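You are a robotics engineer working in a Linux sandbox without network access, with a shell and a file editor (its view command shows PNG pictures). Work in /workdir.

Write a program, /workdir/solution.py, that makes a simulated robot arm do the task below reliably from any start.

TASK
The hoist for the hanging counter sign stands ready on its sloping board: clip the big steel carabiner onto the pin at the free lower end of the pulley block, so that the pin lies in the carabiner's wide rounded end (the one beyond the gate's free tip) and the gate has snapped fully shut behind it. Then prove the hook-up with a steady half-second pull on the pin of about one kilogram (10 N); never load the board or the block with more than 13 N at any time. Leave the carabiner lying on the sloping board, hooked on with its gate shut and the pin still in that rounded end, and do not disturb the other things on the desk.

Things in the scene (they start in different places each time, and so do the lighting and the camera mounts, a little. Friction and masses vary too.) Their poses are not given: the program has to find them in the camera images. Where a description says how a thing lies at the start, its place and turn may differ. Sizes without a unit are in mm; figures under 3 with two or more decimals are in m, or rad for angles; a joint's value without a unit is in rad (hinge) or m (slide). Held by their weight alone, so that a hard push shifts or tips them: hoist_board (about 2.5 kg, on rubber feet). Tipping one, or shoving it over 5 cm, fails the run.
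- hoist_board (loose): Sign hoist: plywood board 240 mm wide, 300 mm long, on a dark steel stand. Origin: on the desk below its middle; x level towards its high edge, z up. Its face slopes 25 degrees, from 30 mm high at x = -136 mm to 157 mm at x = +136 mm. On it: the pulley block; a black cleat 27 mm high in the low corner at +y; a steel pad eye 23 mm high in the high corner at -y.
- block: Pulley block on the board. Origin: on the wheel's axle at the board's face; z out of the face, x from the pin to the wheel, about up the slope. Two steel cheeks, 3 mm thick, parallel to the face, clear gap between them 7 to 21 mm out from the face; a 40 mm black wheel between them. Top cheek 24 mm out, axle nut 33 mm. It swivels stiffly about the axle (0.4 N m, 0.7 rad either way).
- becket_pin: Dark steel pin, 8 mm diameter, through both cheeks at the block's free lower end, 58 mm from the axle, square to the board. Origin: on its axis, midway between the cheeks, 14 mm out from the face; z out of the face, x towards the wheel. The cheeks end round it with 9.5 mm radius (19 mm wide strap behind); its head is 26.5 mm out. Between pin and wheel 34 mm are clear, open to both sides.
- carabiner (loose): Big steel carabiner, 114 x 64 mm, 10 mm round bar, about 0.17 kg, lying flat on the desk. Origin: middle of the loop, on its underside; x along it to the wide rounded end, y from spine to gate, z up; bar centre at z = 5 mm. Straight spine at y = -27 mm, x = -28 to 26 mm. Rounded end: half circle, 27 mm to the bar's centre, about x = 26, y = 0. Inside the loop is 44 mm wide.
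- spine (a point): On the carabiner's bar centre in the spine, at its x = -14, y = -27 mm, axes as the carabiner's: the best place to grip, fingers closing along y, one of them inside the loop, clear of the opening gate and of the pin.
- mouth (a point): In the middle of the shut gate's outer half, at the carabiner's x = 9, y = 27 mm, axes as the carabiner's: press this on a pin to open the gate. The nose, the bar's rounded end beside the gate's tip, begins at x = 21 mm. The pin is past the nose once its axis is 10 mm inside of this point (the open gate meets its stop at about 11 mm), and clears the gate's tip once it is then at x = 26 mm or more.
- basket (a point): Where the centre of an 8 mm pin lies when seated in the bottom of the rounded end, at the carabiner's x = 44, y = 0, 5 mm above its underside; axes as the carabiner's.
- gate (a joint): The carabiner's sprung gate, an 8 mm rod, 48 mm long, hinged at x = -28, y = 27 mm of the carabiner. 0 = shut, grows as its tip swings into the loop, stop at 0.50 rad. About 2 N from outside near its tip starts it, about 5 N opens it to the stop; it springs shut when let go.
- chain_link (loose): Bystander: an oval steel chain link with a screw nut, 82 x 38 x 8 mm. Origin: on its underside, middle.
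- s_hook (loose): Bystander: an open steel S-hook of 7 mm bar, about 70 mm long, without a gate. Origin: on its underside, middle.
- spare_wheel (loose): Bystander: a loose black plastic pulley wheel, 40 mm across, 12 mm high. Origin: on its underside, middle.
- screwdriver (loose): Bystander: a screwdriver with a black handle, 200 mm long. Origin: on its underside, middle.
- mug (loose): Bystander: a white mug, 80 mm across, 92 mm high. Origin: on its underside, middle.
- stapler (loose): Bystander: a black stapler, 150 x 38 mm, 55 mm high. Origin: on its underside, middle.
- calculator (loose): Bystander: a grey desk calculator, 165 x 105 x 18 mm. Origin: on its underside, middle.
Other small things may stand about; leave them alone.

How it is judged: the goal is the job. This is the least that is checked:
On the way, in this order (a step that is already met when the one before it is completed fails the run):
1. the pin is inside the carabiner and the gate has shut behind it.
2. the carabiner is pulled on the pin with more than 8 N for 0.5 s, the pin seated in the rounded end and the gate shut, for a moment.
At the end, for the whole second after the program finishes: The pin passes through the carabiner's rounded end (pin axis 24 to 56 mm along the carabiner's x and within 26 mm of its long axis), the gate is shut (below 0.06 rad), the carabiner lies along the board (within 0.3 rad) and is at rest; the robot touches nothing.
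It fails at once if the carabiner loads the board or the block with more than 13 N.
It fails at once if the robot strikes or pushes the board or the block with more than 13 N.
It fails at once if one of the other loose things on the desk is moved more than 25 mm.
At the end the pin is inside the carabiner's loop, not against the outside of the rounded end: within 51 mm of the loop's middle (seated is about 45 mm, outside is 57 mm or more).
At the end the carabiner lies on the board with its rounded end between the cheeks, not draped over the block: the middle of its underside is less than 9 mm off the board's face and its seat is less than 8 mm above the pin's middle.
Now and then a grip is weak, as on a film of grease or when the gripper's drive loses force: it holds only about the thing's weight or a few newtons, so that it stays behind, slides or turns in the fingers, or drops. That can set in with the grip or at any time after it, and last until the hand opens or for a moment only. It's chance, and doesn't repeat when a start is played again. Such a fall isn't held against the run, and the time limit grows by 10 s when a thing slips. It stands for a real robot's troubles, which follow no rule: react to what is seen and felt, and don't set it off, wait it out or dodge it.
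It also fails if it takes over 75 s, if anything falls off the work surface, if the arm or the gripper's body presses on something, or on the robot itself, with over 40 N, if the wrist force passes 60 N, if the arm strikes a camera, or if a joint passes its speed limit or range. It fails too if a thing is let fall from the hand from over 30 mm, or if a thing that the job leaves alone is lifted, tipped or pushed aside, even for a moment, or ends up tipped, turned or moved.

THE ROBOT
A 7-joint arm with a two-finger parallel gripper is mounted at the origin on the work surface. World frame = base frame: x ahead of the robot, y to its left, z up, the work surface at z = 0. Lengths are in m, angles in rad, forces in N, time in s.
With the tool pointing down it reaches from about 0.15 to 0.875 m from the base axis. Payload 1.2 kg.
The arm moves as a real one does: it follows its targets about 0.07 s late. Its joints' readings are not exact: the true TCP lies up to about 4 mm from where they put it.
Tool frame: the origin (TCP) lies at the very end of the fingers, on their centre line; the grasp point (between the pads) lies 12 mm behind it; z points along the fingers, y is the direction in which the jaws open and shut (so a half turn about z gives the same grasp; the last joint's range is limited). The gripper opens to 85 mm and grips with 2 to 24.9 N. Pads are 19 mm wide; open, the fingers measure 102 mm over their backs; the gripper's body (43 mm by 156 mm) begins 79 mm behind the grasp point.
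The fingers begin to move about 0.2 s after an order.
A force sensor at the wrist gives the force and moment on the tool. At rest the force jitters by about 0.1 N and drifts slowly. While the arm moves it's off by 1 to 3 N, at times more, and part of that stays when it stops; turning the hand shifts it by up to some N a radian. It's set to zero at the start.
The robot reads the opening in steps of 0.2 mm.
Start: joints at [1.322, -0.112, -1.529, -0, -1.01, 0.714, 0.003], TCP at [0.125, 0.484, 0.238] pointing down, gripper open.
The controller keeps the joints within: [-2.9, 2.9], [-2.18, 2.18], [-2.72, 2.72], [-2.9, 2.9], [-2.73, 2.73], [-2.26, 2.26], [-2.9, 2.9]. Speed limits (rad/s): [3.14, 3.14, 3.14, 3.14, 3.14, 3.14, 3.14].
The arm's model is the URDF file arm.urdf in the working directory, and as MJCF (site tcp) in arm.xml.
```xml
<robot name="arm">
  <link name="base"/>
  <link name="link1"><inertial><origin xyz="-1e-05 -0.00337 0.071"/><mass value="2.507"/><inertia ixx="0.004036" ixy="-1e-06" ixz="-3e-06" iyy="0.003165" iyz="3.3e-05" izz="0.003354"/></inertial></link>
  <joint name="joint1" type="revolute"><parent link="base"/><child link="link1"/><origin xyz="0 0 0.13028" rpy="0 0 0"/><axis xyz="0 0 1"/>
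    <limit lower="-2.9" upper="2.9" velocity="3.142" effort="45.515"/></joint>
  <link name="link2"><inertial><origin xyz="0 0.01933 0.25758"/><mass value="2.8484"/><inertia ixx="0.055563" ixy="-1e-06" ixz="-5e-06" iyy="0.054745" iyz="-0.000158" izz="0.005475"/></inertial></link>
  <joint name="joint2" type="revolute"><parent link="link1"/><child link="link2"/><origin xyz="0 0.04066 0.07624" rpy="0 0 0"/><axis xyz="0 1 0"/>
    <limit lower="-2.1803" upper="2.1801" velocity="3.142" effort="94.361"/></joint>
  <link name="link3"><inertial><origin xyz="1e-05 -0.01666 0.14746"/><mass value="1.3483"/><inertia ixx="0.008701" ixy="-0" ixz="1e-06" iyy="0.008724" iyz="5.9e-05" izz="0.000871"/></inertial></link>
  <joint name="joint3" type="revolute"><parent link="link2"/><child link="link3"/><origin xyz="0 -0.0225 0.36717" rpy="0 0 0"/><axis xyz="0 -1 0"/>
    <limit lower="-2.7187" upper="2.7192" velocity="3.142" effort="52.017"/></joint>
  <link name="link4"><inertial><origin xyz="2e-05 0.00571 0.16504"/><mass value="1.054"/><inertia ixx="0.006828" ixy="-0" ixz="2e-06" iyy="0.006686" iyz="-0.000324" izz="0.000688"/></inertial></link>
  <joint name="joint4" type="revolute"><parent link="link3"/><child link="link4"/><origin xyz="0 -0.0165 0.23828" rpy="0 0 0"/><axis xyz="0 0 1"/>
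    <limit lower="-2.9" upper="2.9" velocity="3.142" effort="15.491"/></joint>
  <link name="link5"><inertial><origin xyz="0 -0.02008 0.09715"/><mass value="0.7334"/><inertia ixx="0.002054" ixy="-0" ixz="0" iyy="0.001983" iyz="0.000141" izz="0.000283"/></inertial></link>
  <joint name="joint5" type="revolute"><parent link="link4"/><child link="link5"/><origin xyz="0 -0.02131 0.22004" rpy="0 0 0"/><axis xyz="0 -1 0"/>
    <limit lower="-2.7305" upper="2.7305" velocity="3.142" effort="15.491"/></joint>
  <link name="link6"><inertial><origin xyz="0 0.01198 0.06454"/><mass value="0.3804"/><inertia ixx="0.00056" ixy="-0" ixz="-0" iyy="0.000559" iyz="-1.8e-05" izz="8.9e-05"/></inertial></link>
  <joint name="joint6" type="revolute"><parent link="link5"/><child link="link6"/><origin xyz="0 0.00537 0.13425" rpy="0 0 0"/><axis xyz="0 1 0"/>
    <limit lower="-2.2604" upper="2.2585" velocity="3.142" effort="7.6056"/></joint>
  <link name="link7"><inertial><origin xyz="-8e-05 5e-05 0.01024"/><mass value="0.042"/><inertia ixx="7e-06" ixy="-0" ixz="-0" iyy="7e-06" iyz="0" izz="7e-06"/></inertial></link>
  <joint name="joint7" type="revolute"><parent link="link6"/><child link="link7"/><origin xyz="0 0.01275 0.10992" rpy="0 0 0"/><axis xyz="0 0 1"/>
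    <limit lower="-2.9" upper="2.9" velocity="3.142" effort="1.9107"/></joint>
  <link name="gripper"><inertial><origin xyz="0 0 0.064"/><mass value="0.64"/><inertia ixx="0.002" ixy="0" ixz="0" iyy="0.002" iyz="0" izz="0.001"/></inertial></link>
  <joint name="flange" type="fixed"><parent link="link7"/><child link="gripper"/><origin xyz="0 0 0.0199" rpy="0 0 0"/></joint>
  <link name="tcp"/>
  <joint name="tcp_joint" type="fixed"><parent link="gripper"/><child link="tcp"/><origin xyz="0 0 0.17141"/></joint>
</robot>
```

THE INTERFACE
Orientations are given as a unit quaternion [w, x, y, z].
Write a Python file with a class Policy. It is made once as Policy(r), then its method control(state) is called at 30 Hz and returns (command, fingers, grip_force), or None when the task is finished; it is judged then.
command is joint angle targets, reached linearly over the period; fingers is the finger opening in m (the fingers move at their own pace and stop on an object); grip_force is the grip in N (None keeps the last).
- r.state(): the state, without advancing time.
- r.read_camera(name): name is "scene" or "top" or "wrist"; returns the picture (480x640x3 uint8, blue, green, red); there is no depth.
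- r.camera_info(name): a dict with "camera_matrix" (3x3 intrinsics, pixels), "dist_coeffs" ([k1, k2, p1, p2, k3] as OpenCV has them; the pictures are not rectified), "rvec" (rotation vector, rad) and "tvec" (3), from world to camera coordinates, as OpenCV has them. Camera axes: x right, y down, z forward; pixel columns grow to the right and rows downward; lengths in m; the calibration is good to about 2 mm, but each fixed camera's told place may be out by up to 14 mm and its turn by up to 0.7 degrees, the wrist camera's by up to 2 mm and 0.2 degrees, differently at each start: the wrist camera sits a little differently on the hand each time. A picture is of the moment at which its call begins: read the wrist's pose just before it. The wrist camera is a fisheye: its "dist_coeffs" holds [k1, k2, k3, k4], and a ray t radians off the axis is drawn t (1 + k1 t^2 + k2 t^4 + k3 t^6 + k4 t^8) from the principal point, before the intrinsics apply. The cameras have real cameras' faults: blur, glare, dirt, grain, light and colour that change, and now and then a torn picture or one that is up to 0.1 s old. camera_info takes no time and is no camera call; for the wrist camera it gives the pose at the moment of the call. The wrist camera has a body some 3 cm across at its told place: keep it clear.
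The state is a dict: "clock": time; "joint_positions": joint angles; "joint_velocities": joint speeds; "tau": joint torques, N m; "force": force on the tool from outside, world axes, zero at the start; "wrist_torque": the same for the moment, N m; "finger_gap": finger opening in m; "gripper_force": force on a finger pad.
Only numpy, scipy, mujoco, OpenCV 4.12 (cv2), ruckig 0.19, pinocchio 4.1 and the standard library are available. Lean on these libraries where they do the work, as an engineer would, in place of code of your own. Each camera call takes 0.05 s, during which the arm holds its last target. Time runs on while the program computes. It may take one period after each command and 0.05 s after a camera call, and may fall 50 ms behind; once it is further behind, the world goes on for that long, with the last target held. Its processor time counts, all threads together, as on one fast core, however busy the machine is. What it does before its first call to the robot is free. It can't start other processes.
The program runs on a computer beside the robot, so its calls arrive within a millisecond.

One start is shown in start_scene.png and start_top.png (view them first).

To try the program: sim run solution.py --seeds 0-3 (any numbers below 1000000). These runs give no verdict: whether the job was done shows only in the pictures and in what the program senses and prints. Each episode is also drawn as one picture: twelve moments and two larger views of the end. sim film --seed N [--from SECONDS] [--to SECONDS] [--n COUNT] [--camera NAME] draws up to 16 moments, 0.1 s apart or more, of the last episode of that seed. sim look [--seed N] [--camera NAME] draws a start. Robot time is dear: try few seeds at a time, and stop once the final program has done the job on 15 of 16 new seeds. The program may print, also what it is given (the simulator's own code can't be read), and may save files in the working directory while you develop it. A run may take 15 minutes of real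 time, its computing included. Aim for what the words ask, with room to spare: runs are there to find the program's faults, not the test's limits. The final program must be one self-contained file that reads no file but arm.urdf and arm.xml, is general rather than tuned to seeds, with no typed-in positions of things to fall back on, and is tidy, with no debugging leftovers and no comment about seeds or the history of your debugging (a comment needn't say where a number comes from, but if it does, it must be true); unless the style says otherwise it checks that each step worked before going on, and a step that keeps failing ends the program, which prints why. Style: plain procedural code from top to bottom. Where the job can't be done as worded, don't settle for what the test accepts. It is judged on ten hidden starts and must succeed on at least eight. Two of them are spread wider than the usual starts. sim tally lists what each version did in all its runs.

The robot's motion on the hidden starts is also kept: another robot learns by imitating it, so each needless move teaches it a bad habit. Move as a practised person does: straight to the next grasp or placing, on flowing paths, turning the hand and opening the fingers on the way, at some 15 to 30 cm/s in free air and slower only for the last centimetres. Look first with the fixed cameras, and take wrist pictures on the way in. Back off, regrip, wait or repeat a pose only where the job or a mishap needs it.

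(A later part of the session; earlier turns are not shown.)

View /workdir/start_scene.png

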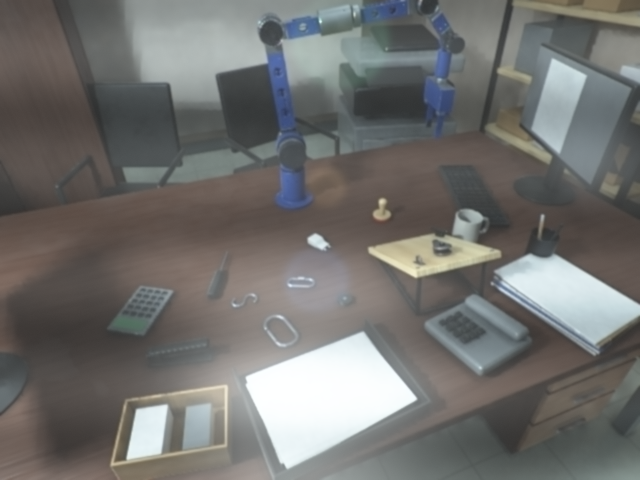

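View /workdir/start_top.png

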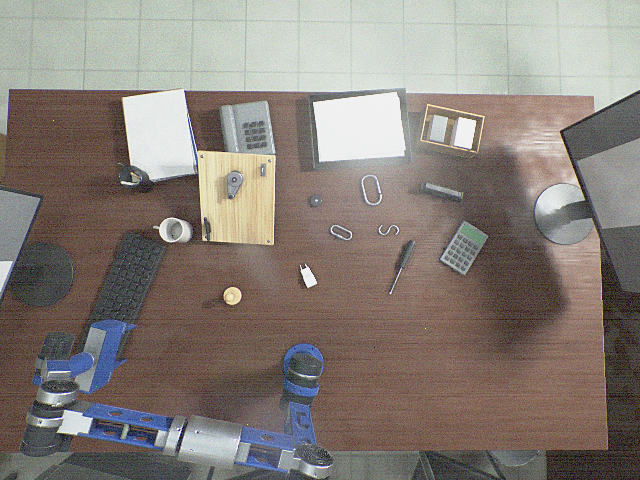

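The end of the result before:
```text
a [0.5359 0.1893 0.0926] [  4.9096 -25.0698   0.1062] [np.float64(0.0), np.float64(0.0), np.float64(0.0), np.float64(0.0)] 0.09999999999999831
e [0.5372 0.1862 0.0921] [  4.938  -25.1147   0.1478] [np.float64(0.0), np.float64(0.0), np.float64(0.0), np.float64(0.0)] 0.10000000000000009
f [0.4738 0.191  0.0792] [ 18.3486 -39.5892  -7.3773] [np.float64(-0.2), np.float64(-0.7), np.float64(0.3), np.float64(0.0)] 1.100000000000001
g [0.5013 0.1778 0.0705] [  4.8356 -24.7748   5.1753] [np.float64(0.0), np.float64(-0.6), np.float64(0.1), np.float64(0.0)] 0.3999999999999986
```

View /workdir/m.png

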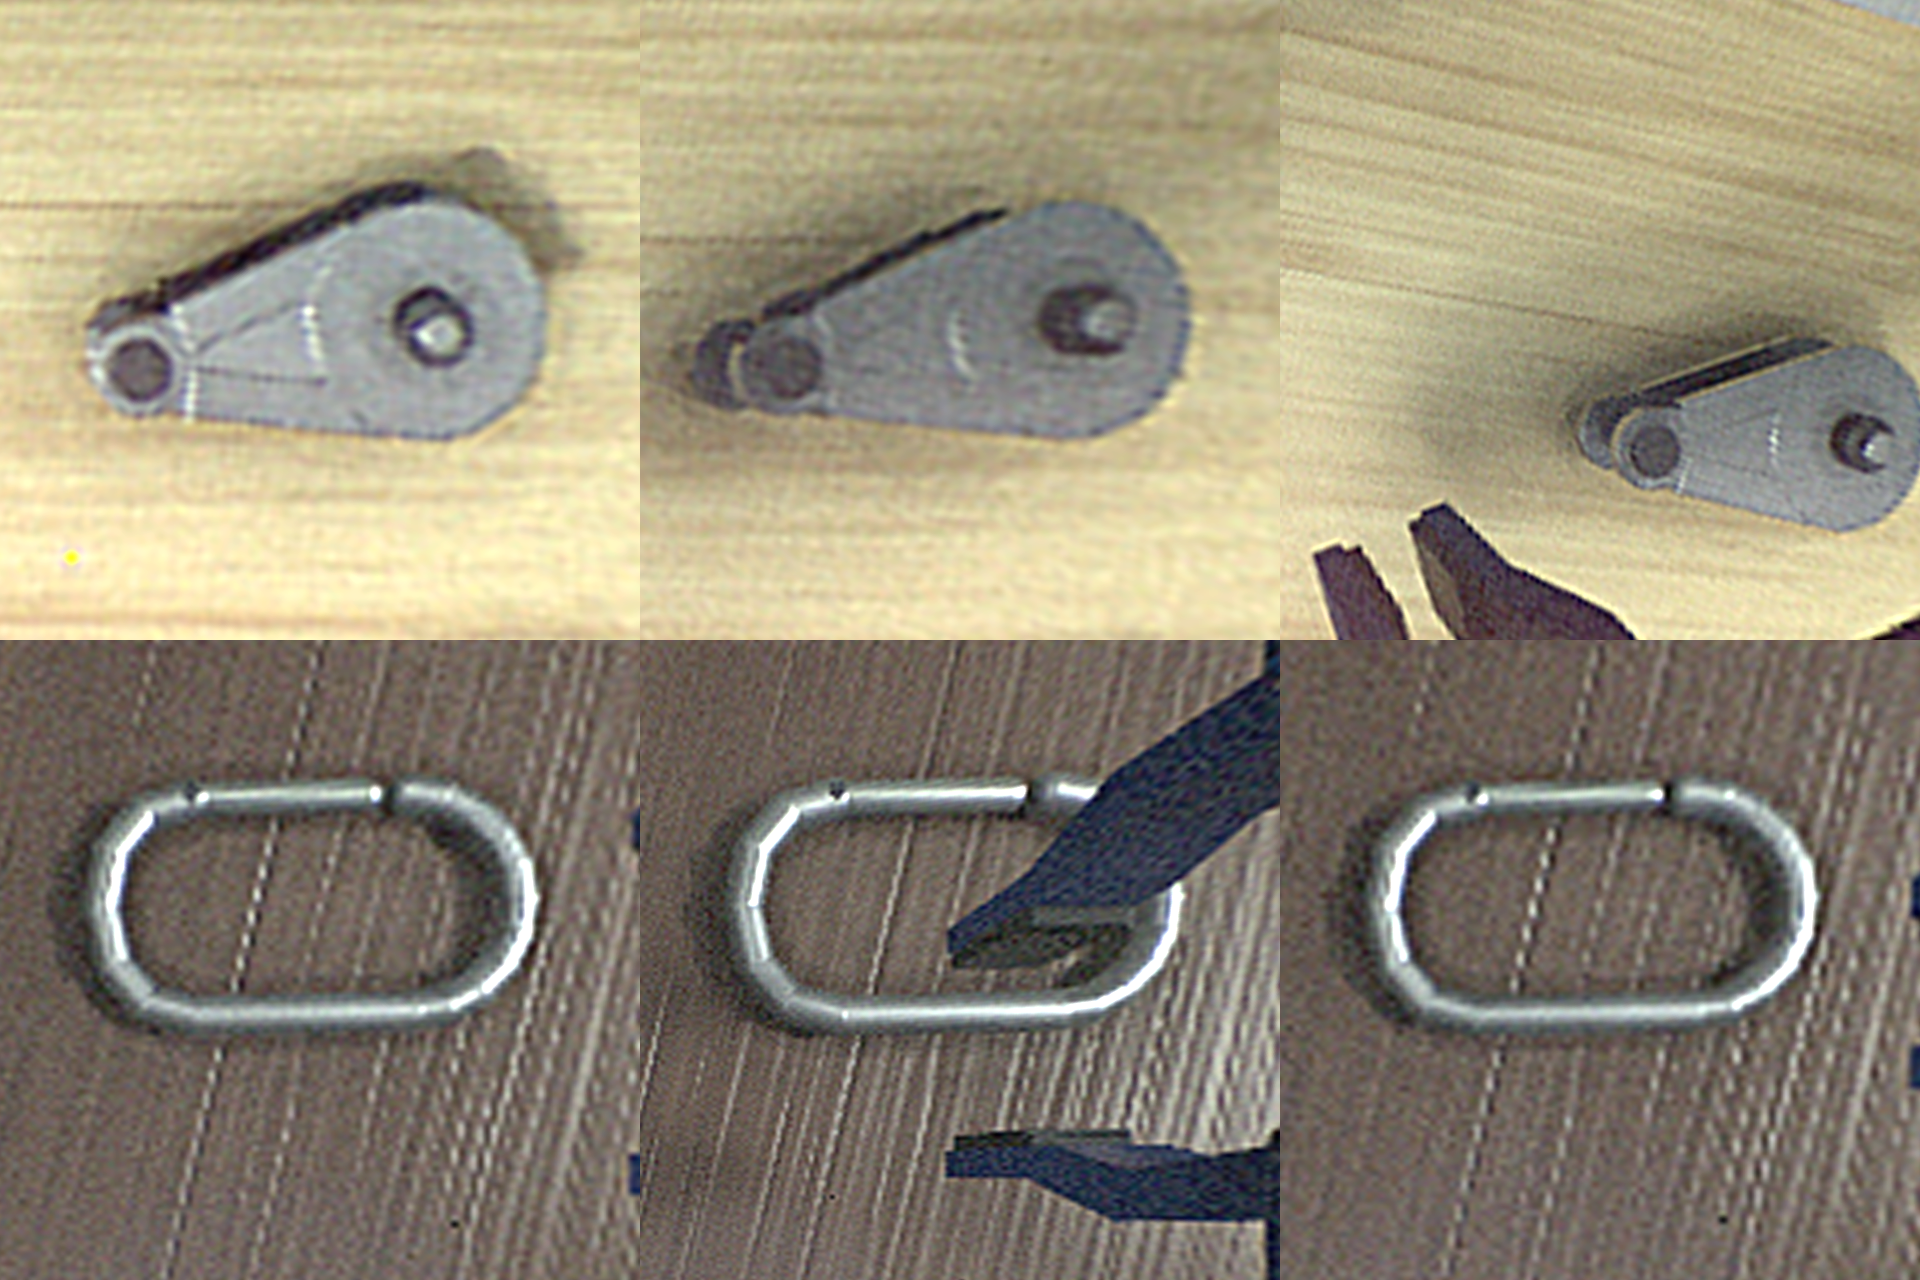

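```bash
cd /workdir; cat > dev/a_head.py <<'E'
"""Clip the carabiner onto the pulley block's pin, prove it with a 10 N pull, lay it down.

The job is the generator do_job() at the bottom; each yield is one control period.

Poses are 4x4 matrices:
  hand       at the TCP, z up along the fingers, x as the tool's (the camera is at -x)
  board      in the middle of the face, x up the slope, z out of the face
  pin        midway between the cheeks, x towards the wheel, z out of the face
  carabiner  as in the task, but with its origin in the plane of the bar's centre
  held       the carabiner in the hand's frame
A path is an array with one hand pose per period: x, y, z, tilt x, tilt y, heading.
"""
from types import SimpleNamespace

import cv2
import mujoco
import numpy as np
import ruckig
from numpy.linalg import inv, norm
from scipy.interpolate import BPoly, CubicSpline
from scipy.spatial.transform import Rotation

cv2.setNumThreads(1)

MM = 0.001
PERIOD = 1 / 30
MODEL = mujoco.MjModel.from_xml_path("arm.xml")
DATA = mujoco.MjData(MODEL)

SPEED = 0.28                # m/s in free air
TURN_SPEED = 1.7            # rad/s
WRIST_RANGE = 2.84          # rad, last joint
OPENING = 28 * MM           # one finger fits inside the loop
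GRIP = 24.9                 # N
PULL = 10.0                 # N
PULL_TIME = 0.7             # s, the half second with room to spare
TRIES = 4

SLOPE = np.radians(25)
BOARD_HALF = np.array([150, 120]) * MM
BOARD_HEIGHT = 93.5 * MM    # middle of the face
PIN_HEIGHT = 14 * MM
PIN_TO_AXLE = 58 * MM
BAR = 5 * MM                # radius
SPINE = np.array([-14, -27, 0]) * MM
BASKET = np.array([44, 0, 0]) * MM
HINGE = np.array([-28, 27, 0]) * MM
TIP_GAP = 1 * MM            # from the fingertips to the surface when gripping
CLIP_ANGLE = 1.0            # rad from the carabiner's x to the block's: the nose clears the wheel


# ---------------------------------------------------------------- geometry

def pose(place=(0, 0, 0), turn=(0, 0, 0)):
    result = np.eye(4)
    result[:3, :3] = cv2.Rodrigues(np.array(turn, float))[0]
    result[:3, 3] = place
    return result


def apply(frame, points):
    return np.asarray(points) @ frame[:3, :3].T + frame[:3, 3]


def unit(vectors):
    return vectors / norm(vectors, axis=-1, keepdims=True)


def ease(share):
    share = np.clip(share, 0, 1)
    return share * share * (3 - 2 * share)


def heading(frame):
    return np.arctan2(frame[1, 0], frame[0, 0])


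def board_pose(x, y, yaw):
    return pose((x, y, BOARD_HEIGHT), (0, 0, yaw)) @ pose(turn=(0, -SLOPE, 0))


def line(start, end, count, z=0):
    """Outline rows (point, tangent) along a line given in mm, the inside to its left."""
    points = np.linspace((*start, z), (*end, z), count) * MM
    return np.hstack([points, np.tile(unit(points[-1] - points[0]), (count, 1))])


def arc(x, radius_x, radius_y, start, end, count, z=0):
    """Outline rows (point, tangent) along an ellipse about (x, 0), in mm and degrees."""
    t = np.radians(np.linspace(start, end, count))
    points = np.c_[x + radius_x * np.cos(t), radius_y * np.sin(t), 0 * t + z] * MM
    return np.hstack([points, unit(np.c_[-radius_x * np.sin(t), radius_y * np.cos(t), 0 * t])])


OVER_X = pose(turn=(np.pi, 0, 0))
OVER_Y = pose(turn=(0, np.pi, 0))
BOARD_EDGE = np.vstack([line((150, -110), (150, 110), 24), line((140, 120), (-140, 120), 24),
                        line((-150, 110), (-150, -110), 24), line((-140, -120), (140, -120), 24)])
CHEEK_EDGE = np.vstack([line((10, -10.8), (48, -22.2), 12, 10), arc(58, 24, 24, -100, 100, 22, 10),
                        line((48, 22.2), (10, 10.8), 12, 10), arc(0, 9.5, 9.5, 90, 270, 10, 10)])
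HEAD_EDGE = arc(0, 6.5, 6.5, 0, 340, 18, 12)
LOOP = np.vstack([line((-26, -27), (24, -27), 15), arc(26, 27, 27, -87, 87, 24),
                  arc(-28, 22.6, 26.6, 95, 265, 22), line((15, 27), (-24, 27), 12)])
LOOP_RADIUS = np.r_[np.full(61, BAR), np.full(12, 4 * MM)]


def hand_at(joints):
    DATA.qpos[:] = joints
    mujoco.mj_kinematics(MODEL, DATA)
    tool = pose(DATA.site_xpos[0])
    tool[:3, :3] = DATA.site_xmat[0].reshape(3, 3)
    return tool @ OVER_X


def joints_for(hand, joints, rounds=3):
    """Inverse kinematics; the seventh equation shares the wrist's bend between joints 5 and 6."""
    jacobian = np.zeros((7, 7))
    jacobian[6, 4:6] = 0.7, 1
    for _ in range(rounds):
        now = hand_at(joints)
        mujoco.mj_comPos(MODEL, DATA)
        mujoco.mj_jacSite(MODEL, DATA, jacobian[:3], jacobian[3:6], 0)
        turn = Rotation.from_matrix(hand[:3, :3] @ now[:3, :3].T).as_rotvec()
        error = np.r_[hand[:3, 3] - now[:3, 3], turn, -jacobian[6] @ joints]
        joints = joints + np.linalg.solve(jacobian.T @ jacobian + 1e-5 * np.eye(7),
                                          jacobian.T @ error)
    return joints


E
cat > dev/b_vision.py <<'E'
# ---------------------------------------------------------------- pictures

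def take_picture(arm, camera):
    state = arm.robot.state()
    info = arm.robot.camera_info(camera)
    picture = arm.robot.read_camera(camera)
    return make_view(picture, info, hand_at(state["joint_positions"]), state["finger_gap"])


def make_view(picture, info, hand, gap):
    """A picture's geometry and its maps of brightness and of greyness (steel against wood)."""
    blue, green, red = cv2.split(cv2.GaussianBlur(picture.astype(np.float32), (0, 0), 0.7) + 10)
    view = SimpleNamespace(
        matrix=np.array(info["camera_matrix"]), lens=np.ravel(info["dist_coeffs"]),
        from_world=pose(np.ravel(info["tvec"]), np.ravel(info["rvec"])), hand=hand,
        bright=green, grey=(2 * blue - red - green) / (blue + green + red),
        clear=np.ones(green.shape, np.float32))
    if len(view.lens) == 4:
        for side in (-1, 1):
            for lower, upper in zip(FINGER, FINGER[1:]):
                hide(view, apply(hand, [(sign * x, side * (gap / 2 + y), z)
                                        for z, x, *ys in (lower, upper)
                                        for y in ys for sign in (-1, 1)]))
        hide(view, apply(hand, [(-22 * MM, y, z) for y in np.linspace(-0.08, 0.08, 7)
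                                for z in (0.085, 0.15)]))
    return view


FINGER = np.array([[-1, 10, -1, 8], [28, 12, -1, 10], [42, 14, 2, 19], [85, 16, 2, 22]]) * MM


def hide(view, points):
    """Marks what lies behind a convex body as not to be measured."""
    cv2.fillConvexPoly(view.clear, cv2.convexHull(project(view, points).round().astype(np.int32)), 0)


def project(view, points):
    x, y, z = np.moveaxis(apply(view.from_world, points), -1, 0)
    k = view.lens
    if len(k) == 4:
        radius = np.sqrt(x * x + y * y) + 1e-12
        angle = np.arctan2(radius, z)
        s = angle * angle
        scale = angle * (1 + s * (k[0] + s * (k[1] + s * (k[2] + s * k[3])))) / radius
    else:
        s = (x * x + y * y) / (z * z)
        scale = (1 + s * (k[0] + s * (k[1] + s * k[4]))) / z
    return np.stack([view.matrix[0, 0] * scale * x + view.matrix[0, 2],
                     view.matrix[1, 1] * scale * y + view.matrix[1, 2]], -1)


def sample(image, pixels):
    grid = pixels.astype(np.float32).reshape(len(pixels), -1, 2)
    values = cv2.remap(image, grid, None, cv2.INTER_LINEAR, borderMode=cv2.BORDER_REPLICATE)
    return values.reshape(pixels.shape[:-1])


def plane_pixels(view, plane, half, step):
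    """Where a square grid on a plane's x and y is drawn."""
    ticks = np.arange(-half, half + 1) * step
    x, y = np.meshgrid(ticks, ticks)
    return project(view, apply(plane, np.stack([x, y, 0 * x], -1)))


def search(view, image, contrast, plane, probes, reach, step, yaws):
    """Slides and turns a pattern over a plane; returns the best pose and its score, at most 1.

    Each probe is a row of points, of which the first should be higher in the image than the rest.
    """
    slide = round(reach / step)
    margin = int(norm(probes, axis=-1).max() / step) + 1
    pixels = plane_pixels(view, plane, slide + margin, step)
    window = (2 * slide + 1,) * 2
    flat = np.lib.stride_tricks.sliding_window_view(sample(image, pixels) / contrast, window)
    clear = np.lib.stride_tricks.sliding_window_view(sample(view.clear, pixels), window)
    best = None, -np.inf
    for yaw in yaws:
        cells = np.rint(apply(pose(turn=(0, 0, yaw)), probes) / step).astype(int) + margin
        values = flat[cells[..., 1], cells[..., 0]]
        votes = np.clip(values[:, 0] - values[:, 1:].max(1), -1, 1)
        scores = (votes * clear[cells[:, 0, 1], cells[:, 0, 0]]).mean(0)
        _, score, _, cell = cv2.minMaxLoc(cv2.GaussianBlur(scores, (3, 3), 0.5))
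        if score > best[1]:
            best = plane @ pose((*(np.array(cell) - slide) * step, 0), (0, 0, yaw)), score
    return best


def probes_across(outline, *offsets):
    outward = np.cross(outline[:, 3:], (0, 0, 1))
    return np.stack([outline[:, :3] + offset * outward for offset in offsets], 1)


def find_edges(view, image, contrast, frame, outline, reach, radius=None):
    """Measures an outline whose inside is higher in the image or, given a radius, a round bar.

    Returns the model points, where they are seen, the normals there, and weights from 0 to 1.
    """
    points, along = apply(frame, outline[:, :3]), outline[:, 3:] @ frame[:3, :3].T
    facing = frame[:3, 2] if radius is None else points - inv(view.from_world)[:3, 3]
    across = unit(np.cross(along, facing))[:, None]
    offsets = np.linspace(-reach, reach, 25)
    places = points[:, None] + offsets[:, None] * across
    pixels = project(view, places)
    stride = (pixels[:, -1:] - pixels[:, :1]) / (2 * reach)
    blur = max(1.2 * MM, reach / 8) * stride
    if radius is None:
        response = strength = sample(image, pixels - blur) - sample(image, pixels + blur)
    else:
        half = radius[:, None, None] * stride
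        left, right = (sample(image, pixels + side * (half - 1.5 * blur))
                       - sample(image, pixels + side * (half + 1.5 * blur)) for side in (-1, 1))
        strength = np.minimum(left, right)
        response = np.sqrt(np.maximum(left, 0) * np.maximum(right, 0))
    rows, peak = np.arange(len(points)), response.argmax(1)
    tangent = unit(project(view, points + MM * along) - pixels[:, 12])
    weight = np.clip(strength[rows, peak] / contrast, 0, 1) * (peak % 24 > 0)
    weight *= sample(view.clear, pixels[:, 12:13] + np.array([[-BAR], [BAR]]) * stride).min(1)
    return outline[:, :3], pixels[rows, peak], tangent[:, ::-1] * (1, -1), weight


def fit(view, frame, measure, spread, reaches):
    """Fits a pose to measured edges; spread says how far each of its six freedoms may be out.

    Returns the pose and the share of the outline that agrees with it.
    """
    start, change, spread = frame, np.zeros(6), np.array(spread) + 1e-7
    for reach in reaches:
        points, seen, normals, weight = measure(frame, reach * MM)
        trials = [start @ pose(c[:3], c[3:]) for c in change + 1e-5 * np.eye(7, 6, -1)]
        drawn = ((project(view, [apply(t, points) for t in trials]) - seen) * normals).sum(-1)
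        jacobian, move = (drawn[1:] - drawn[0]).T / 1e-5, np.zeros(6)
        for scale in np.linspace(reach, max(0.6, reach / 4), 5):
            miss = drawn[0] + jacobian @ move
            weighted = jacobian.T * weight / (1 + (miss / scale) ** 2) ** 2
            move = -np.linalg.solve(weighted @ jacobian + np.diag(spread ** -2),
                                    weighted @ drawn[0] + change / spread ** 2)
        change = change + move
        frame = start @ pose(change[:3], change[3:])
    visible = sample(view.clear, seen).sum()
    return frame, (weight * (abs(miss) < 1.2)).sum() / max(visible, len(points) / 2)


# ---------------------------------------------------------------- finding things

def search_board(view, centre, reach, step, yaws):
    """The board is a pale rectangle with the darker block on its upper half."""
    image = cv2.GaussianBlur(np.log(view.bright) - view.grey, (0, 0), 1.2)
    block = np.array([[(x, y, 0), (x, 0, 0)] for x in (55, 65, 75) for y in (-70, 70)]) * MM
    probes = np.vstack([probes_across(BOARD_EDGE[1::3], -step, step), block])
    found = [search(view, image, 0.2, board_pose(*centre, yaw), probes, reach, step, [0])
             for yaw in yaws]
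    return max(found, key=lambda pair: pair[1])


def survey_board(view, centre, reach, step, yaws):
    """Tries the board at every place of a grid: a pale rectangle with a darker block on it."""
    image = cv2.GaussianBlur(np.log(view.bright) - view.grey, (0, 0), 1.2)
    darkest = cv2.erode(image, np.ones((15, 15), np.uint8))
    probes = probes_across(BOARD_EDGE[2::4], -step, step).reshape(-1, 3)
    probes = np.vstack([probes, (-0.06, 0, 0), (0.06, 0, 0.024)])
    ticks = np.arange(-reach, reach + step / 2, step)
    shifts = np.stack(np.meshgrid(ticks, ticks, 0), -1).reshape(-1, 1, 3)
    best = None, -np.inf
    for yaw in yaws:
        board = board_pose(*centre, yaw)
        pixels = project(view, apply(board, probes) + shifts)
        edge, middle = sample(image, pixels[:, :-2]), sample(darkest, pixels[:, -2:])
        scores = (0.75 * np.tanh((edge[:, ::2] - edge[:, 1::2]) / 0.25).mean(1)
                  + 0.25 * np.tanh((middle[:, 0] - middle[:, 1]) / 0.25))
        if scores.max() > best[1]:
            best = pose(shifts[scores.argmax(), 0]) @ board, scores.max()
    return best


def fit_board(view, board, spread, reaches):
    def measure(frame, reach):
        return find_edges(view, view.bright, 15, frame, BOARD_EDGE, reach)
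    return fit(view, board, measure, spread, reaches)


def find_pin(view, board):
    """Finds the block on the board and fits its top cheek and the pin's head."""
    top = board @ pose((20 * MM, 0, 24 * MM))
    probes = probes_across(CHEEK_EDGE[::2], -3 * MM, 3 * MM) * (1, 1, 0)
    rough, _ = search(view, view.grey, 0.25, top, probes, 0.05, 2 * MM, np.arange(-0.7, 0.75, 0.1))
    camera = inv(view.from_world)[:3, 3]
    dark = -view.bright

    def measure(frame, reach):
        # Against the wood one sees the top cheek's far side and the lower cheek's near side.
        sight = unit(apply(inv(frame), camera) - CHEEK_EDGE[:, :3])
        far = (np.cross(CHEEK_EDGE[:, 3:], (0, 0, 1)) * sight).sum(1) < 0
        parts = [find_edges(view, dark, 15, frame, CHEEK_EDGE[far], reach),
                 find_edges(view, view.grey, 0.15, frame, CHEEK_EDGE[far], reach)]
        if reach < 3 * MM:
            parts.append(find_edges(view, dark, 15, frame, HEAD_EDGE, reach))
        return [np.concatenate(part) for part in zip(*parts)]
    return fit(view, rough @ pose((0, 0, -10 * MM)), measure, (0.01, 0.01, 0, 0, 0, 0.2), (8, 4, 2, 2))


def steel_on_desk(view):
    return view.grey + 0.3 * np.log(view.bright)


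def fit_loop(view, image, carabiner, spread, reaches):
    def measure(frame, reach):
        return find_edges(view, image, 0.06, frame, LOOP, reach, LOOP_RADIUS)
    return fit(view, carabiner, measure, spread, reaches)


def search_loop(view, image, plane, reach, yaws):
    probes = probes_across(LOOP[::3], 0, -9 * MM, 9 * MM)
    return search(view, image, 0.08, plane, probes, reach, 3 * MM, yaws)


def notch_depth(view, carabiner):
    """How much darker the bar is where the gap between gate and nose should be."""
    x, y = np.meshgrid(np.arange(12, 30), np.arange(25, 30))
    along = np.log(sample(view.bright, project(view, apply(
        carabiner, np.stack([x, y, 0 * x], -1) * MM))).mean(0))
    return (np.minimum(along[:-10], along[10:]) - along[5:-5]).max()


E
cat > dev/t2.py <<'E'
exec(open('dev/a_head.py').read()+open('dev/b_vision.py').read())
import time
np.set_printoptions(precision=3,suppress=True,linewidth=150)
info=dict(camera_matrix=[[366.18,0,321.49],[0,366.23,235.12],[0,0,1]],dist_coeffs=[-0.033,0.0374,0.0003,-0.0001,-0.013],tvec=[-0.05,0.44,1.23],rvec=[2.18,-2.19,0.09])
out=[]
for i in range(40):
    img=cv2.imread(f'data/top/{i}.png');t0=time.process_time()
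    v=make_view(img,info,np.eye(4),0)
    b,s0=survey_board(v,(.5,0),.36,.018,np.arange(-.6,.61,.15))
    b,s1=survey_board(v,b[:2,3],.024,.006,heading(b)+np.arange(-.12,.13,.04));t1=time.process_time()
    im=steel_on_desk(v)
    hp=im-cv2.GaussianBlur(im,(0,0),5); im=hp/np.sqrt(cv2.GaussianBlur(hp*hp,(0,0),8)+1e-5)*.04
    c,s2=search_loop(v,im,pose((.45,0,BAR)),.4,np.arange(0,np.pi,.13)+np.pi/2);t2=time.process_time()
    c,s3=fit_loop(v,im,c,(.01,.01,0,0,0,.2),(6,4))
    H=c@pose(SPINE);body=apply(inv(b),apply(H,[(x,y,.087) for x in(-.022,.022) for y in np.linspace(-.078,.078,20)]));m=(abs(body[:,:2])<BOARD_HALF+.005).all(1)
    print(i,b[:2,3],round(heading(b),2),c[:2,3],round(heading(c)%6.283,2),np.array([s0,s1,s2,s3,notch_depth(v,c),notch_depth(v,c@OVER_X@OVER_Y),t1-t0,t2-t1]),body[m,2].min().round(3) if m.any() else '')
    img=cv2.resize(img,None,fx=2,fy=2)
    for u in np.vstack([project(v,apply(b,BOARD_EDGE[:,:3])),project(v,apply(c,LOOP[::2,:3]))]):cv2.circle(img,tuple((u*2+.5).round().astype(int)),2,(0,0,255),-1)
    out.append(cv2.resize(img[240:620,340:920],(320,210),interpolation=cv2.INTER_AREA))
cv2.imwrite('m.png',np.vstack([np.hstack(out[i:i+5]) for i in range(0,40,5)]))
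E
python3 dev/t2.py
```

View /workdir/m.png

```text
0 [0.548 0.138] 0.07 [ 0.51  -0.115] 3.35 [0.958 0.901 0.866 0.996 0.243 0.015 0.06  0.174] 
1 [0.53  0.198] 0.12 [ 0.435 -0.09 ] 3.42 [0.946 0.968 0.928 1.    0.135 0.002 0.036 0.161] 
2 [0.548 0.228] -0.19 [ 0.496 -0.288] 3.64 [0.99  0.967 0.917 0.982 0.228 0.014 0.036 0.127] 
3 [0.482 0.078] 0.04 [ 0.357 -0.296] 3.78 [ 0.981  0.976  0.931  0.996  0.291 -0.007  0.035  0.119] 
4 [0.512 0.102] -0.15 [ 0.443 -0.16 ] 3.3 [0.993 0.981 0.882 0.998 0.23  0.015 0.035 0.111] 
5 [0.5   0.258] -0.19 [ 0.541 -0.269] 3.7 [0.99  0.944 0.927 0.997 0.159 0.004 0.036 0.131] 
6 [0.5   0.204] -0.04 [ 0.415 -0.164] 3.47 [0.986 0.969 0.883 0.988 0.301 0.023 0.037 0.132] 
7 [0.608 0.174] -0.04 [ 0.518 -0.126] 3.84 [0.979 0.76  0.914 1.    0.284 0.004 0.041 0.126] 
8 [0.554 0.216] 0.07 [ 0.443 -0.11 ] 3.18 [ 0.987  0.966  0.924  0.999  0.236 -0.004  0.037  0.125] 
9 [0.524 0.132] 0.04 [ 0.477 -0.266] 3.71 [0.878 0.875 0.832 0.919 0.17  0.003 0.043 0.132] 
10 [0.578 0.15 ] 0.15 [ 0.538 -0.222] 3.79 [0.987 0.984 0.928 1.    0.302 0.009 0.039 0.124] 
11 [0.506 0.234] 0.19 [ 0.499 -0.32 ] 3.42 [ 0.745  0.722  0.91   0.969  0.026 -0.     0.041  0.128] 
12 [0.548 0.186] -0.11 [ 0.484 -0.02 ] 4.04 [ 0.992  0.986  0.913  1.     0.204 -0.002  0.043  0.145] 
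13 [0.524 0.252] -0.19 [ 0.489 -0.243] 3.87 [0.952 0.962 0.923 0.977 0.185 0.034 0.04  0.121] 
14 [0.518 0.162] 0.0 [ 0.4  -0.27] 3.48 [0.968 0.971 0.92  0.993 0.185 0.009 0.04  0.133] 
15 [0.56  0.192] -0.11 [ 0.507 -0.16 ] 3.11 [0.991 0.99  0.912 1.    0.183 0.006 0.042 0.13 ] 
16 [0.464 0.18 ] 0.07 [ 0.579 -0.158] 3.64 [ 0.993  0.975  0.93   0.99   0.191 -0.     0.041  0.124] 
17 [0.566 0.174] -0.08 [ 0.636 -0.214] 3.36 [0.968 0.943 0.877 0.989 0.239 0.008 0.039 0.119] 
18 [0.524 0.132] -0.15 [ 0.628 -0.232] 3.06 [ 0.931  0.922  0.856  0.986  0.121 -0.005  0.039  0.126] 
19 [0.542 0.246] 0.0 [ 0.458 -0.167] 2.86 [0.988 0.974 0.925 0.986 0.339 0.014 0.043 0.12 ] 
20 [0.518 0.234] -0.19 [0.473 0.036] 3.91 [0.993 0.979 0.928 0.998 0.165 0.013 0.041 0.136] 0.023
21 [0.482 0.222] 0.18 [ 0.446 -0.298] 3.83 [ 0.994  0.957  0.93   1.     0.241 -0.018  0.044  0.128] 
22 [0.548 0.18 ] -0.08 [ 0.595 -0.11 ] 3.7 [0.972 0.957 0.901 0.998 0.265 0.003 0.044 0.133] 
23 [0.56  0.174] 0.11 [ 0.479 -0.017] 3.52 [0.985 0.98  0.931 1.    0.294 0.002 0.048 0.147] 0.033
24 [0.56  0.174] 0.04 [ 0.604 -0.176] 3.96 [ 0.992  0.984  0.908  0.996  0.334 -0.013  0.039  0.126] 
25 [0.632 0.216] -0.07 [ 0.468 -0.252] 3.46 [0.98  0.863 0.894 0.988 0.193 0.021 0.038 0.142] 
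26 [0.572 0.192] 0.15 [ 0.558 -0.292] 2.89 [0.994 0.987 0.928 0.999 0.241 0.022 0.038 0.143] 
27 [0.494 0.174] 0.0 [ 0.409 -0.262] 3.53 [ 0.982  0.97   0.917  0.999  0.326 -0.01   0.045  0.161] 
28 [0.494 0.102] -0.15 [ 0.443 -0.168] 3.2 [ 0.987  0.986  0.916  0.996  0.285 -0.015  0.046  0.135] 
29 [0.512 0.186] -0.08 [ 0.426 -0.266] 3.97 [0.987 0.983 0.866 1.    0.244 0.01  0.036 0.127] 
30 [0.536 0.246] 0.07 [ 0.434 -0.109] 3.17 [0.988 0.965 0.883 0.999 0.338 0.019 0.047 0.117] 
31 [0.494 0.138] 0.04 [ 0.427 -0.356] 2.81 [ 0.988  0.981  0.811  0.938  0.264 -0.005  0.043  0.139] 
32 [0.548 0.18 ] 0.15 [ 0.513 -0.357] 3.91 [0.926 0.921 0.943 0.998 0.195 0.02  0.041 0.152] 
33 [0.53 0.15] 0.11 [ 0.583 -0.305] 3.74 [0.993 0.979 0.864 1.    0.211 0.013 0.047 0.154] 
34 [0.518 0.222] 0.04 [ 0.465 -0.131] 3.49 [ 0.981  0.988  0.928  0.997  0.225 -0.012  0.046  0.171] 
35 [0.47  0.144] 0.07 [ 0.439 -0.214] 3.66 [0.991 0.968 0.876 0.998 0.304 0.013 0.042 0.135] 
36 [0.566 0.21 ] 0.0 [ 0.447 -0.163] 3.77 [0.977 0.933 0.943 0.999 0.252 0.003 0.046 0.164] 
37 [0.512 0.168] 0.11 [ 0.482 -0.216] 4.16 [0.949 0.919 0.909 0.998 0.291 0.01  0.047 0.144] 
38 [0.584 0.174] 0.04 [ 0.487 -0.215] 3.37 [ 0.991  0.987  0.925  1.     0.219 -0.     0.047  0.143] 
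39 [0.542 0.246] -0.15 [ 0.577 -0.143] 3.24 [ 0.983  0.972  0.926  1.     0.178 -0.016  0.04   0.135]
```

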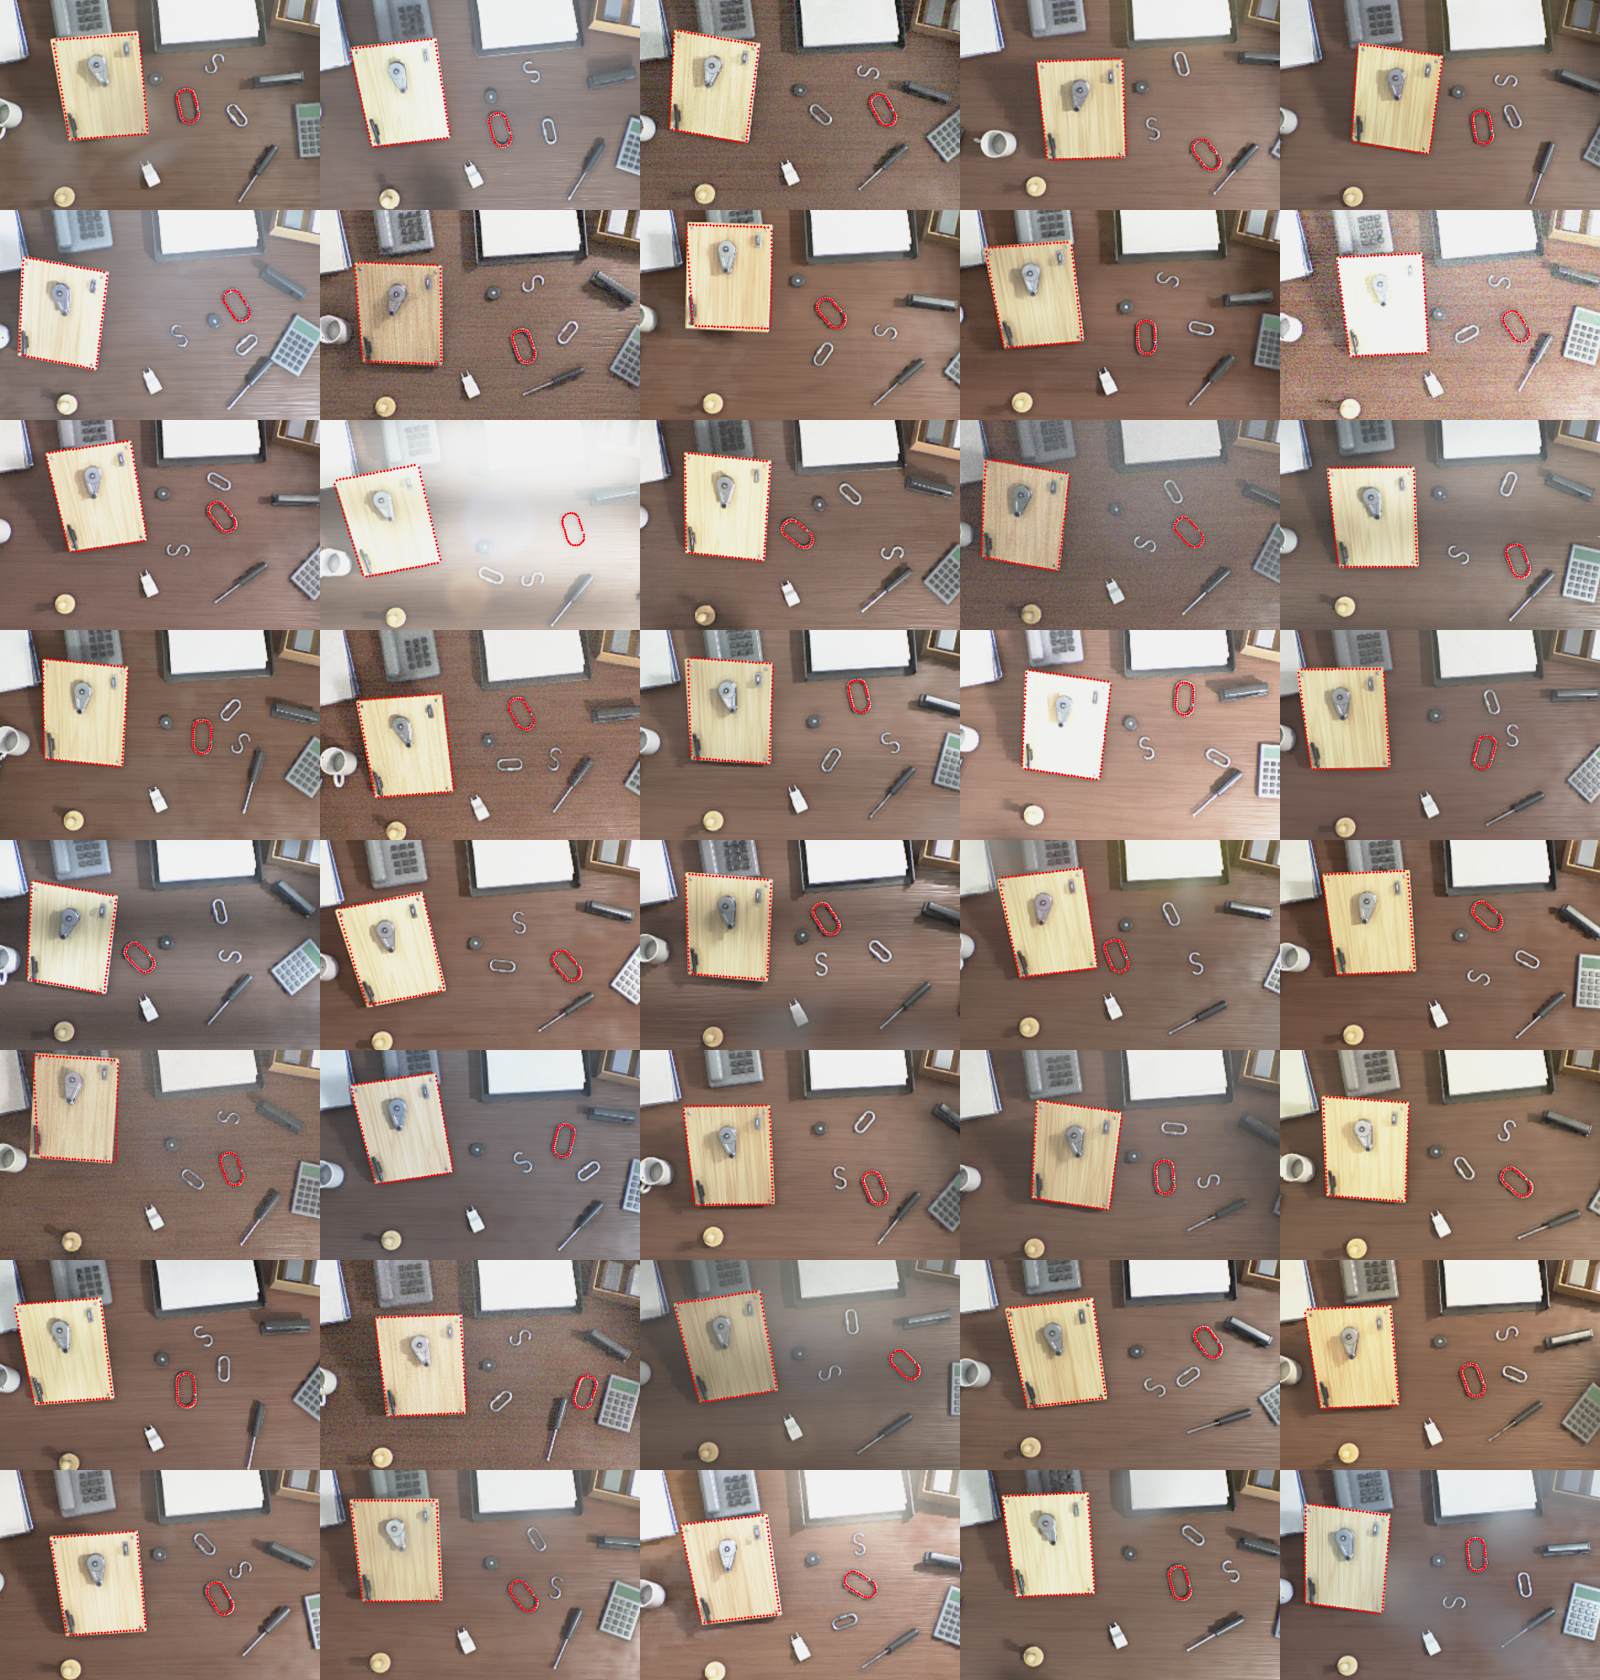

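```bash
cd /workdir; python3 - <<'E'
s=open('dev/b_vision.py').read()
a=s.index('def search_board');b=s.index('def survey_board')
s=s[:a]+s[b:]
s=s.replace('''    return view.grey + 0.3 * np.log(view.bright)
''','''    """Steel is greyer and brighter than the desk; scaling by the local contrast undoes glare."""
    image = view.grey + 0.3 * np.log(view.bright)
    size = (31, 31) if len(view.lens) == 4 else (19, 19)
    image -= cv2.blur(image, size)
    return 0.04 * image / np.sqrt(cv2.blur(image * image, size) + 1e-5)
''')
open('dev/b_vision.py','w').write(s)
E
cat > dev/c_motion.py <<'E'
# ---------------------------------------------------------------- motion

def hand_pose(row):
    return pose(row[:3], (row[3], row[4], 0)) @ pose(turn=(0, 0, row[5]))


def hand_row(hand):
    """A path row for a hand pose, its heading wound the way the last joint can go."""
    axis = np.cross((0, 0, 1), hand[:3, 2])
    tilt = axis / np.sinc(np.arccos(min(hand[2, 2], 1)) / np.pi)
    bearing = np.arctan2(hand[1, 3], hand[0, 3])
    turn = heading(pose(turn=-tilt) @ hand)
    return np.r_[hand[:3, 3], tilt, bearing - (bearing - turn) % (2 * np.pi)]


def tick(arm, row=None):
    """One control period, towards a new hand pose if one is given."""
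    if row is not None:
        arm.row = np.array(row)
        wanted = joints_for(hand_pose(row), arm.joints, 2)
        wanted = np.clip(wanted, *(MODEL.jnt_range.T + [[0.03], [-0.03]]))
        arm.joints = arm.joints + np.clip(wanted - arm.joints, -2.5 * PERIOD, 2.5 * PERIOD)
    yield arm.joints, arm.opening, GRIP
    arm.forces = arm.forces[-9:] + [np.array(arm.state["force"])]


def wait(arm, seconds):
    for _ in range(round(seconds / PERIOD)):
        yield from tick(arm)


def force(arm, count=1):
    return np.mean(arm.forces[-count:], axis=0)


def timed(rows, speed, turn_speed=TURN_SPEED, ramp=0.3, end_speed=0.0):
    """Turns a finely sampled curve into a path with a smooth start and end."""
    steps = np.diff(rows, axis=0)
    cost = np.hypot(norm(steps[:, :3], axis=1) / speed, norm(steps[:, 3:], axis=1) / turn_speed)
    progress = np.r_[0, np.cumsum(cost + 1e-9)]
    request, profile = ruckig.InputParameter(1), ruckig.Trajectory(1)
    request.current_position, request.target_position = [0], [progress[-1]]
    request.target_velocity = [end_speed / np.ravel(speed)[-1]]
    request.max_velocity, request.max_acceleration = [1], [1 / ramp]
    request.max_jerk = [6 / ramp]
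    ruckig.Ruckig(1).calculate(request, profile)
    times = np.linspace(0, profile.duration, int(profile.duration / PERIOD) + 2)[1:]
    done = [profile.at_time(t)[0][0] for t in times]
    return np.stack([np.interp(done, progress, column) for column in rows.T], 1)


def swing(start, goal, leave, arrive):
    """A curve that leaves and arrives along the given offsets and turns the hand in between."""
    share = np.linspace(0, 1, 80)
    corners = np.array([start[:3], start[:3] + 0.7 * leave, start[:3] + leave,
                        goal[:3] + arrive, goal[:3] + 0.7 * arrive, goal[:3]])
    turns = start[3:] + ease((share[:, None] - 0.1) / 0.8) * (goal - start)[3:]
    return np.hstack([BPoly(corners[:, None], [0, 1])(share), turns])


def steer(path, index, goal, spare=0):
    """Bends the rest of a path to a new goal, done that many periods before the end."""
    left = len(path) - index - 1
    path[index + 1:] += ease(np.arange(1, left + 1) / max(left - spare, 1))[:, None] * (goal - path[-1])


def follow(arm, path, limit=8.0):
    """Follows a path; stops and returns False if the force changes by more than the limit."""
    rest = force(arm, 3)
    for row in path:
        yield from tick(arm, row)
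        if norm(force(arm) - rest) > limit:
            return False
    return True


def move(arm, goal, speed, limit=8.0):
    return (yield from follow(arm, timed(np.array([arm.row, goal]), speed, ramp=0.2), limit))


def shifted(row, offset):
    return row + np.r_[offset, 0, 0, 0]


E
cat > dev/d_job.py <<'E'
UP = np.array([0, 0, 1.0])


def held_pose(face_up):
    return pose((0, 0, BAR - TIP_GAP)) @ (np.eye(4) if face_up else OVER_Y) @ pose(-SPINE)


def on_pin(pin, held, x, y, angle):
    side = np.eye(4) if held[2, 2] > 0 else OVER_X
    return hand_row(pin @ side @ pose(turn=(0, 0, -angle)) @ pose((-x * MM, -y * MM, 0)) @ inv(held))


def show(name, T, *more):
    print(name, (T[:3, 3] * 1000).round(1), Rotation.from_matrix(T[:3, :3]).as_euler('ZYX', degrees=True).round(1), np.round(more, 2))


def do_job(arm):
    view = take_picture(arm, "top")
    board, _ = survey_board(view, (.5, 0), .36, .018, np.arange(-.6, .61, .15))
    board, s = survey_board(view, board[:2, 3], .024, .006, heading(board) + np.arange(-.12, .13, .04))
    im = steel_on_desk(view)
    car, s2 = search_loop(view, im, pose((.45, 0, BAR)), .4, np.arange(0, np.pi, .13) + np.pi / 2)
    show('board', board, s); show('car', car, s2)
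    held = held_pose(True)
    goal = shifted(hand_row(car @ inv(held)), 6 * MM * UP)
    way = (goal - arm.row)[:3] * (0.45, 0.45, 0)
    path = timed(swing(arm.row, goal, way, 0.16 * UP), SPEED, end_speed=0.015)
    looks = [0.17, 0.09]
    for i, row in enumerate(path):
        yield from tick(arm, row)
        if looks and row[2] < looks[0]:
            view = take_picture(arm, "wrist")
            im = steel_on_desk(view)
            if looks.pop(0) > 0.1:
                board, s = survey_board(view, board[:2, 3], .036, .006, heading(board) + np.arange(-.06, .07, .06))
                board, s2 = fit_board(view, board, [.02] * 3 + [.01, .01, .05], (12, 6, 3))
                pin, s3 = find_pin(view, board)
                show('board', board, s, s2); show('pin', pin, s3)
            car, s = search_loop(view, im, car, .036, np.arange(-.12, .13, .06))
            car, s2 = fit_loop(view, im, car, (.01, .01, .004, 0, 0, .2), (6, 3, 3))
            show('car', car, s, s2, notch_depth(view, car), notch_depth(view, car @ OVER_X @ OVER_Y))
            car[2, 3] = BAR
            steer(path, i, shifted(hand_row(car @ inv(held)), 6 * MM * UP), 3)
    rest = force(arm, 2)
    while force(arm)[2] - rest[2] < 2.5 and arm.row[2] > -0.008:
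        yield from tick(arm, shifted(arm.row, -0.015 * PERIOD * UP))
    z = hand_at(arm.state["joint_positions"])[2, 3]
    print('touch', arm.state['clock'], z, arm.row[2])
    arm.opening = 0
    yield from tick(arm, shifted(arm.row, (z + TIP_GAP - arm.row[2]) * UP))
    yield from wait(arm, 0.7)
    print('gap', arm.state['finger_gap'], arm.state['gripper_force'])
    goal = shifted(on_pin(pin, held, 11, 56, CLIP_ANGLE), 6 * MM * pin[:3, 2])
    path = timed(swing(arm.row, goal, 0.2 * UP, 0.06 * pin[:3, 2]), SPEED)
    for i, row in enumerate(path):
        yield from tick(arm, row)
        if i in (12, 30, len(path) - 12):
            view = take_picture(arm, "wrist")
    yield from wait(arm, 0.2)
    for k in range(2):
        view = take_picture(arm, "wrist")
        board, s2 = fit_board(view, board, [.02] * 3 + [.01, .01, .05], (16, 8, 4, 3))
        pin, s3 = find_pin(view, board)
        car, s = fit_loop(view, view.grey, view.hand @ held, (.003, .0015, .0015, .04, .04, .02), (6, 3, 3))
        show('board', board, s2); show('pin', pin, s3); show('held', inv(view.hand) @ car, s)
    held = inv(view.hand) @ car
    way = np.array([(11, 44, 1), (11.5, 35, 1), (12.3, 26, 1), (16.2, 17.3, 1), (26, 13, 1), (31, 8, .9), (33, 3, .6), (36, 0.5, .2), (40, 0, 0)])
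    end = 0
    while abs(joints_for(hand_pose(on_pin(pin, held, 44, 0, end)), arm.joints, 8)[6]) > WRIST_RANGE:
        end += 0.02
    rows = np.array([arm.row] + [on_pin(pin, held, x, y, end + a * (CLIP_ANGLE - end)) for x, y, a in way])
    rows = CubicSpline(np.arange(len(rows)), rows, bc_type='natural')(np.linspace(0, len(rows) - 1, 200))
    print('clip', arm.state['clock'], end)
    if not (yield from follow(arm, timed(rows, 0.03, 0.9, 0.15), 9)):
        print('blocked'); return
    yield from wait(arm, 0.2)
    view = take_picture(arm, "wrist")
    rest = force(arm, 4)
    out = -(hand_pose(arm.row) @ held)[:3, 0]
    print('pull', arm.state['clock'])
    good = 0
    for _ in range(200):
        pull = (rest - force(arm)) @ out
        good = good + 1 if pull > 9 else 0
        if good > PULL_TIME / PERIOD: break
        yield from tick(arm, shifted(arm.row, out * (PULL - pull) * 0.0007 * PERIOD))
    print('pulled', arm.state['clock'])
    yield from move(arm, shifted(arm.row, -out * 0.003), 0.02, 20)
    view = take_picture(arm, "wrist")
    car = hand_pose(arm.row) @ held
    low = car @ pose((0.053, 0, -0.001), (0, -0.055, 0)) @ pose((-0.053, 0, 0))
    yield from move(arm, hand_row(low @ inv(held)), 0.015, 4)
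    print('open', arm.state['clock'])
    arm.opening = OPENING
    yield from wait(arm, 0.5)
    yield from move(arm, shifted(arm.row, 0.06 * pin[:3, 2]), 0.2)
    yield from wait(arm, 0.2)
    view = take_picture(arm, "wrist")


class Policy:
    def __init__(self, r):
        state = r.state()
        joints = np.array(state["joint_positions"])
        self.arm = SimpleNamespace(robot=r, state=state, joints=joints, row=hand_row(hand_at(joints)),
                                   opening=OPENING, forces=[np.zeros(3)])
        self.job = do_job(self.arm)

    def control(self, state):
        self.arm.state = state
        return next(self.job, None)
E
cat > dev/z_log.py <<'E'

import pickle as _pk, time as _tm, traceback as _tb, builtins as _b
_Base=Policy
_now=[0]
def print(*a): _b.print('[%.2f]'%_now[0],*a)
class _R:
    def __init__(s,r): s.r=r;s.pics=[]
    def state(s): s.s=s.r.state();return s.s
    def camera_info(s,n): s.i=s.r.camera_info(n);return s.i
    def read_camera(s,n):
        im=s.r.read_camera(n);s.pics.append((n,s.s,s.i,im));return im
class Policy(_Base):
    def __init__(s,r):
        s.rr=_R(r);s.log=[];super().__init__(s.rr);s.name='data/r%d.pkl'%(_tm.time()*1000%1e8);print(s.name)
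    def inject(s,st,c): return c
    def control(s,st):
        _now[0]=st['clock']
        try: c=super().control(st)
        except Exception: print(_tb.format_exc());c=None
        g=s.job;names=[]
        while g is not None: names.append(g.__name__);g=g.gi_yieldfrom
        s.names=names
        s.log.append((st,s.arm.row.copy(),'/'.join(names[1:-1])))
        if c is None or (np.linalg.norm(st['force'])>16 and not getattr(s,'d',0)):
            s.d=1;_pk.dump((s.rr.pics,s.log),open(s.name,'wb'))
        return c and s.inject(st,c)
E
cat > dev/mk.sh <<'E'
cd /workdir; cat dev/a_head.py dev/b_vision.py dev/c_motion.py dev/d_job.py > solution.py; cat solution.py dev/z_log.py > dev/run.py
E
cat > dev/lg.py <<'E'
import sys,pickle;sys.path.insert(0,'.')
from solution import *
np.set_printoptions(precision=2,suppress=True,linewidth=170,floatmode='fixed',sign=' ')
p,l=pickle.load(open(sys.argv[1],'rb'));a,b,k=float(sys.argv[2]),float(sys.argv[3]),int(sys.argv[4])
l=[x for x in l if a<=x[0]['clock']<=b];H0=hand_pose(l[0][1]);f0=np.mean([x[0]['force'] for x in l[:3]],0);R=H0[:3,:3].T
for s,row,n in l[::k]:
    print('%.2f'%s['clock'],R@(row[:3]-H0[:3,3])*1e3,R@(hand_at(s['joint_positions'])[:3,3]-row[:3])*1e3,'F',R@(s['force']-f0),'M',R@s['wrist_torque'],'%.1f %.1f'%(s['finger_gap']*1e3,s['gripper_force']),n)
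E
sh dev/mk.sh; sim run dev/run.py --seeds 1
```

```text
seed 1: ran (1.49 s, 0.14 s of it while the program computed)
  peaks (forces smoothed over 0.04 s; joint_speed as a share of its limit): {'wrist_N': 0.21, 'joint_speed': 0.01}
  printed:
    [0.00] data/r15126709.pkl
    [0.00] board [530.  204.   93.5] [  4. -25.   0.] [0.97]
    [0.00] car [426. -81.   5.] [-165.7    0.     0. ] [0.93]
    [0.00] Traceback (most recent call last):
      File "/workdir/dev/run.py", line 559, in control
        try: c=super().control(st)
               ~~~~~~~~~~~~~~~^^^^
      File "/workdir/dev/run.py", line 541, in control
        return next(self.job, None)
      File "/workdir/dev/run.py", line 455, in do_job
        goal = shifted(hand_row(car @ inv(held)), 6 * MM * UP)
      File "/workdir/dev/run.py", line 428, in shifted
        return row + np.r_[offset, 0, 0, 0]
               ~~~~^~~~~~~~~~~~~~~~~~~~~~~~
    ValueError: operands could not be broadcast together with shapes (7,) (6,) 
1 run
```

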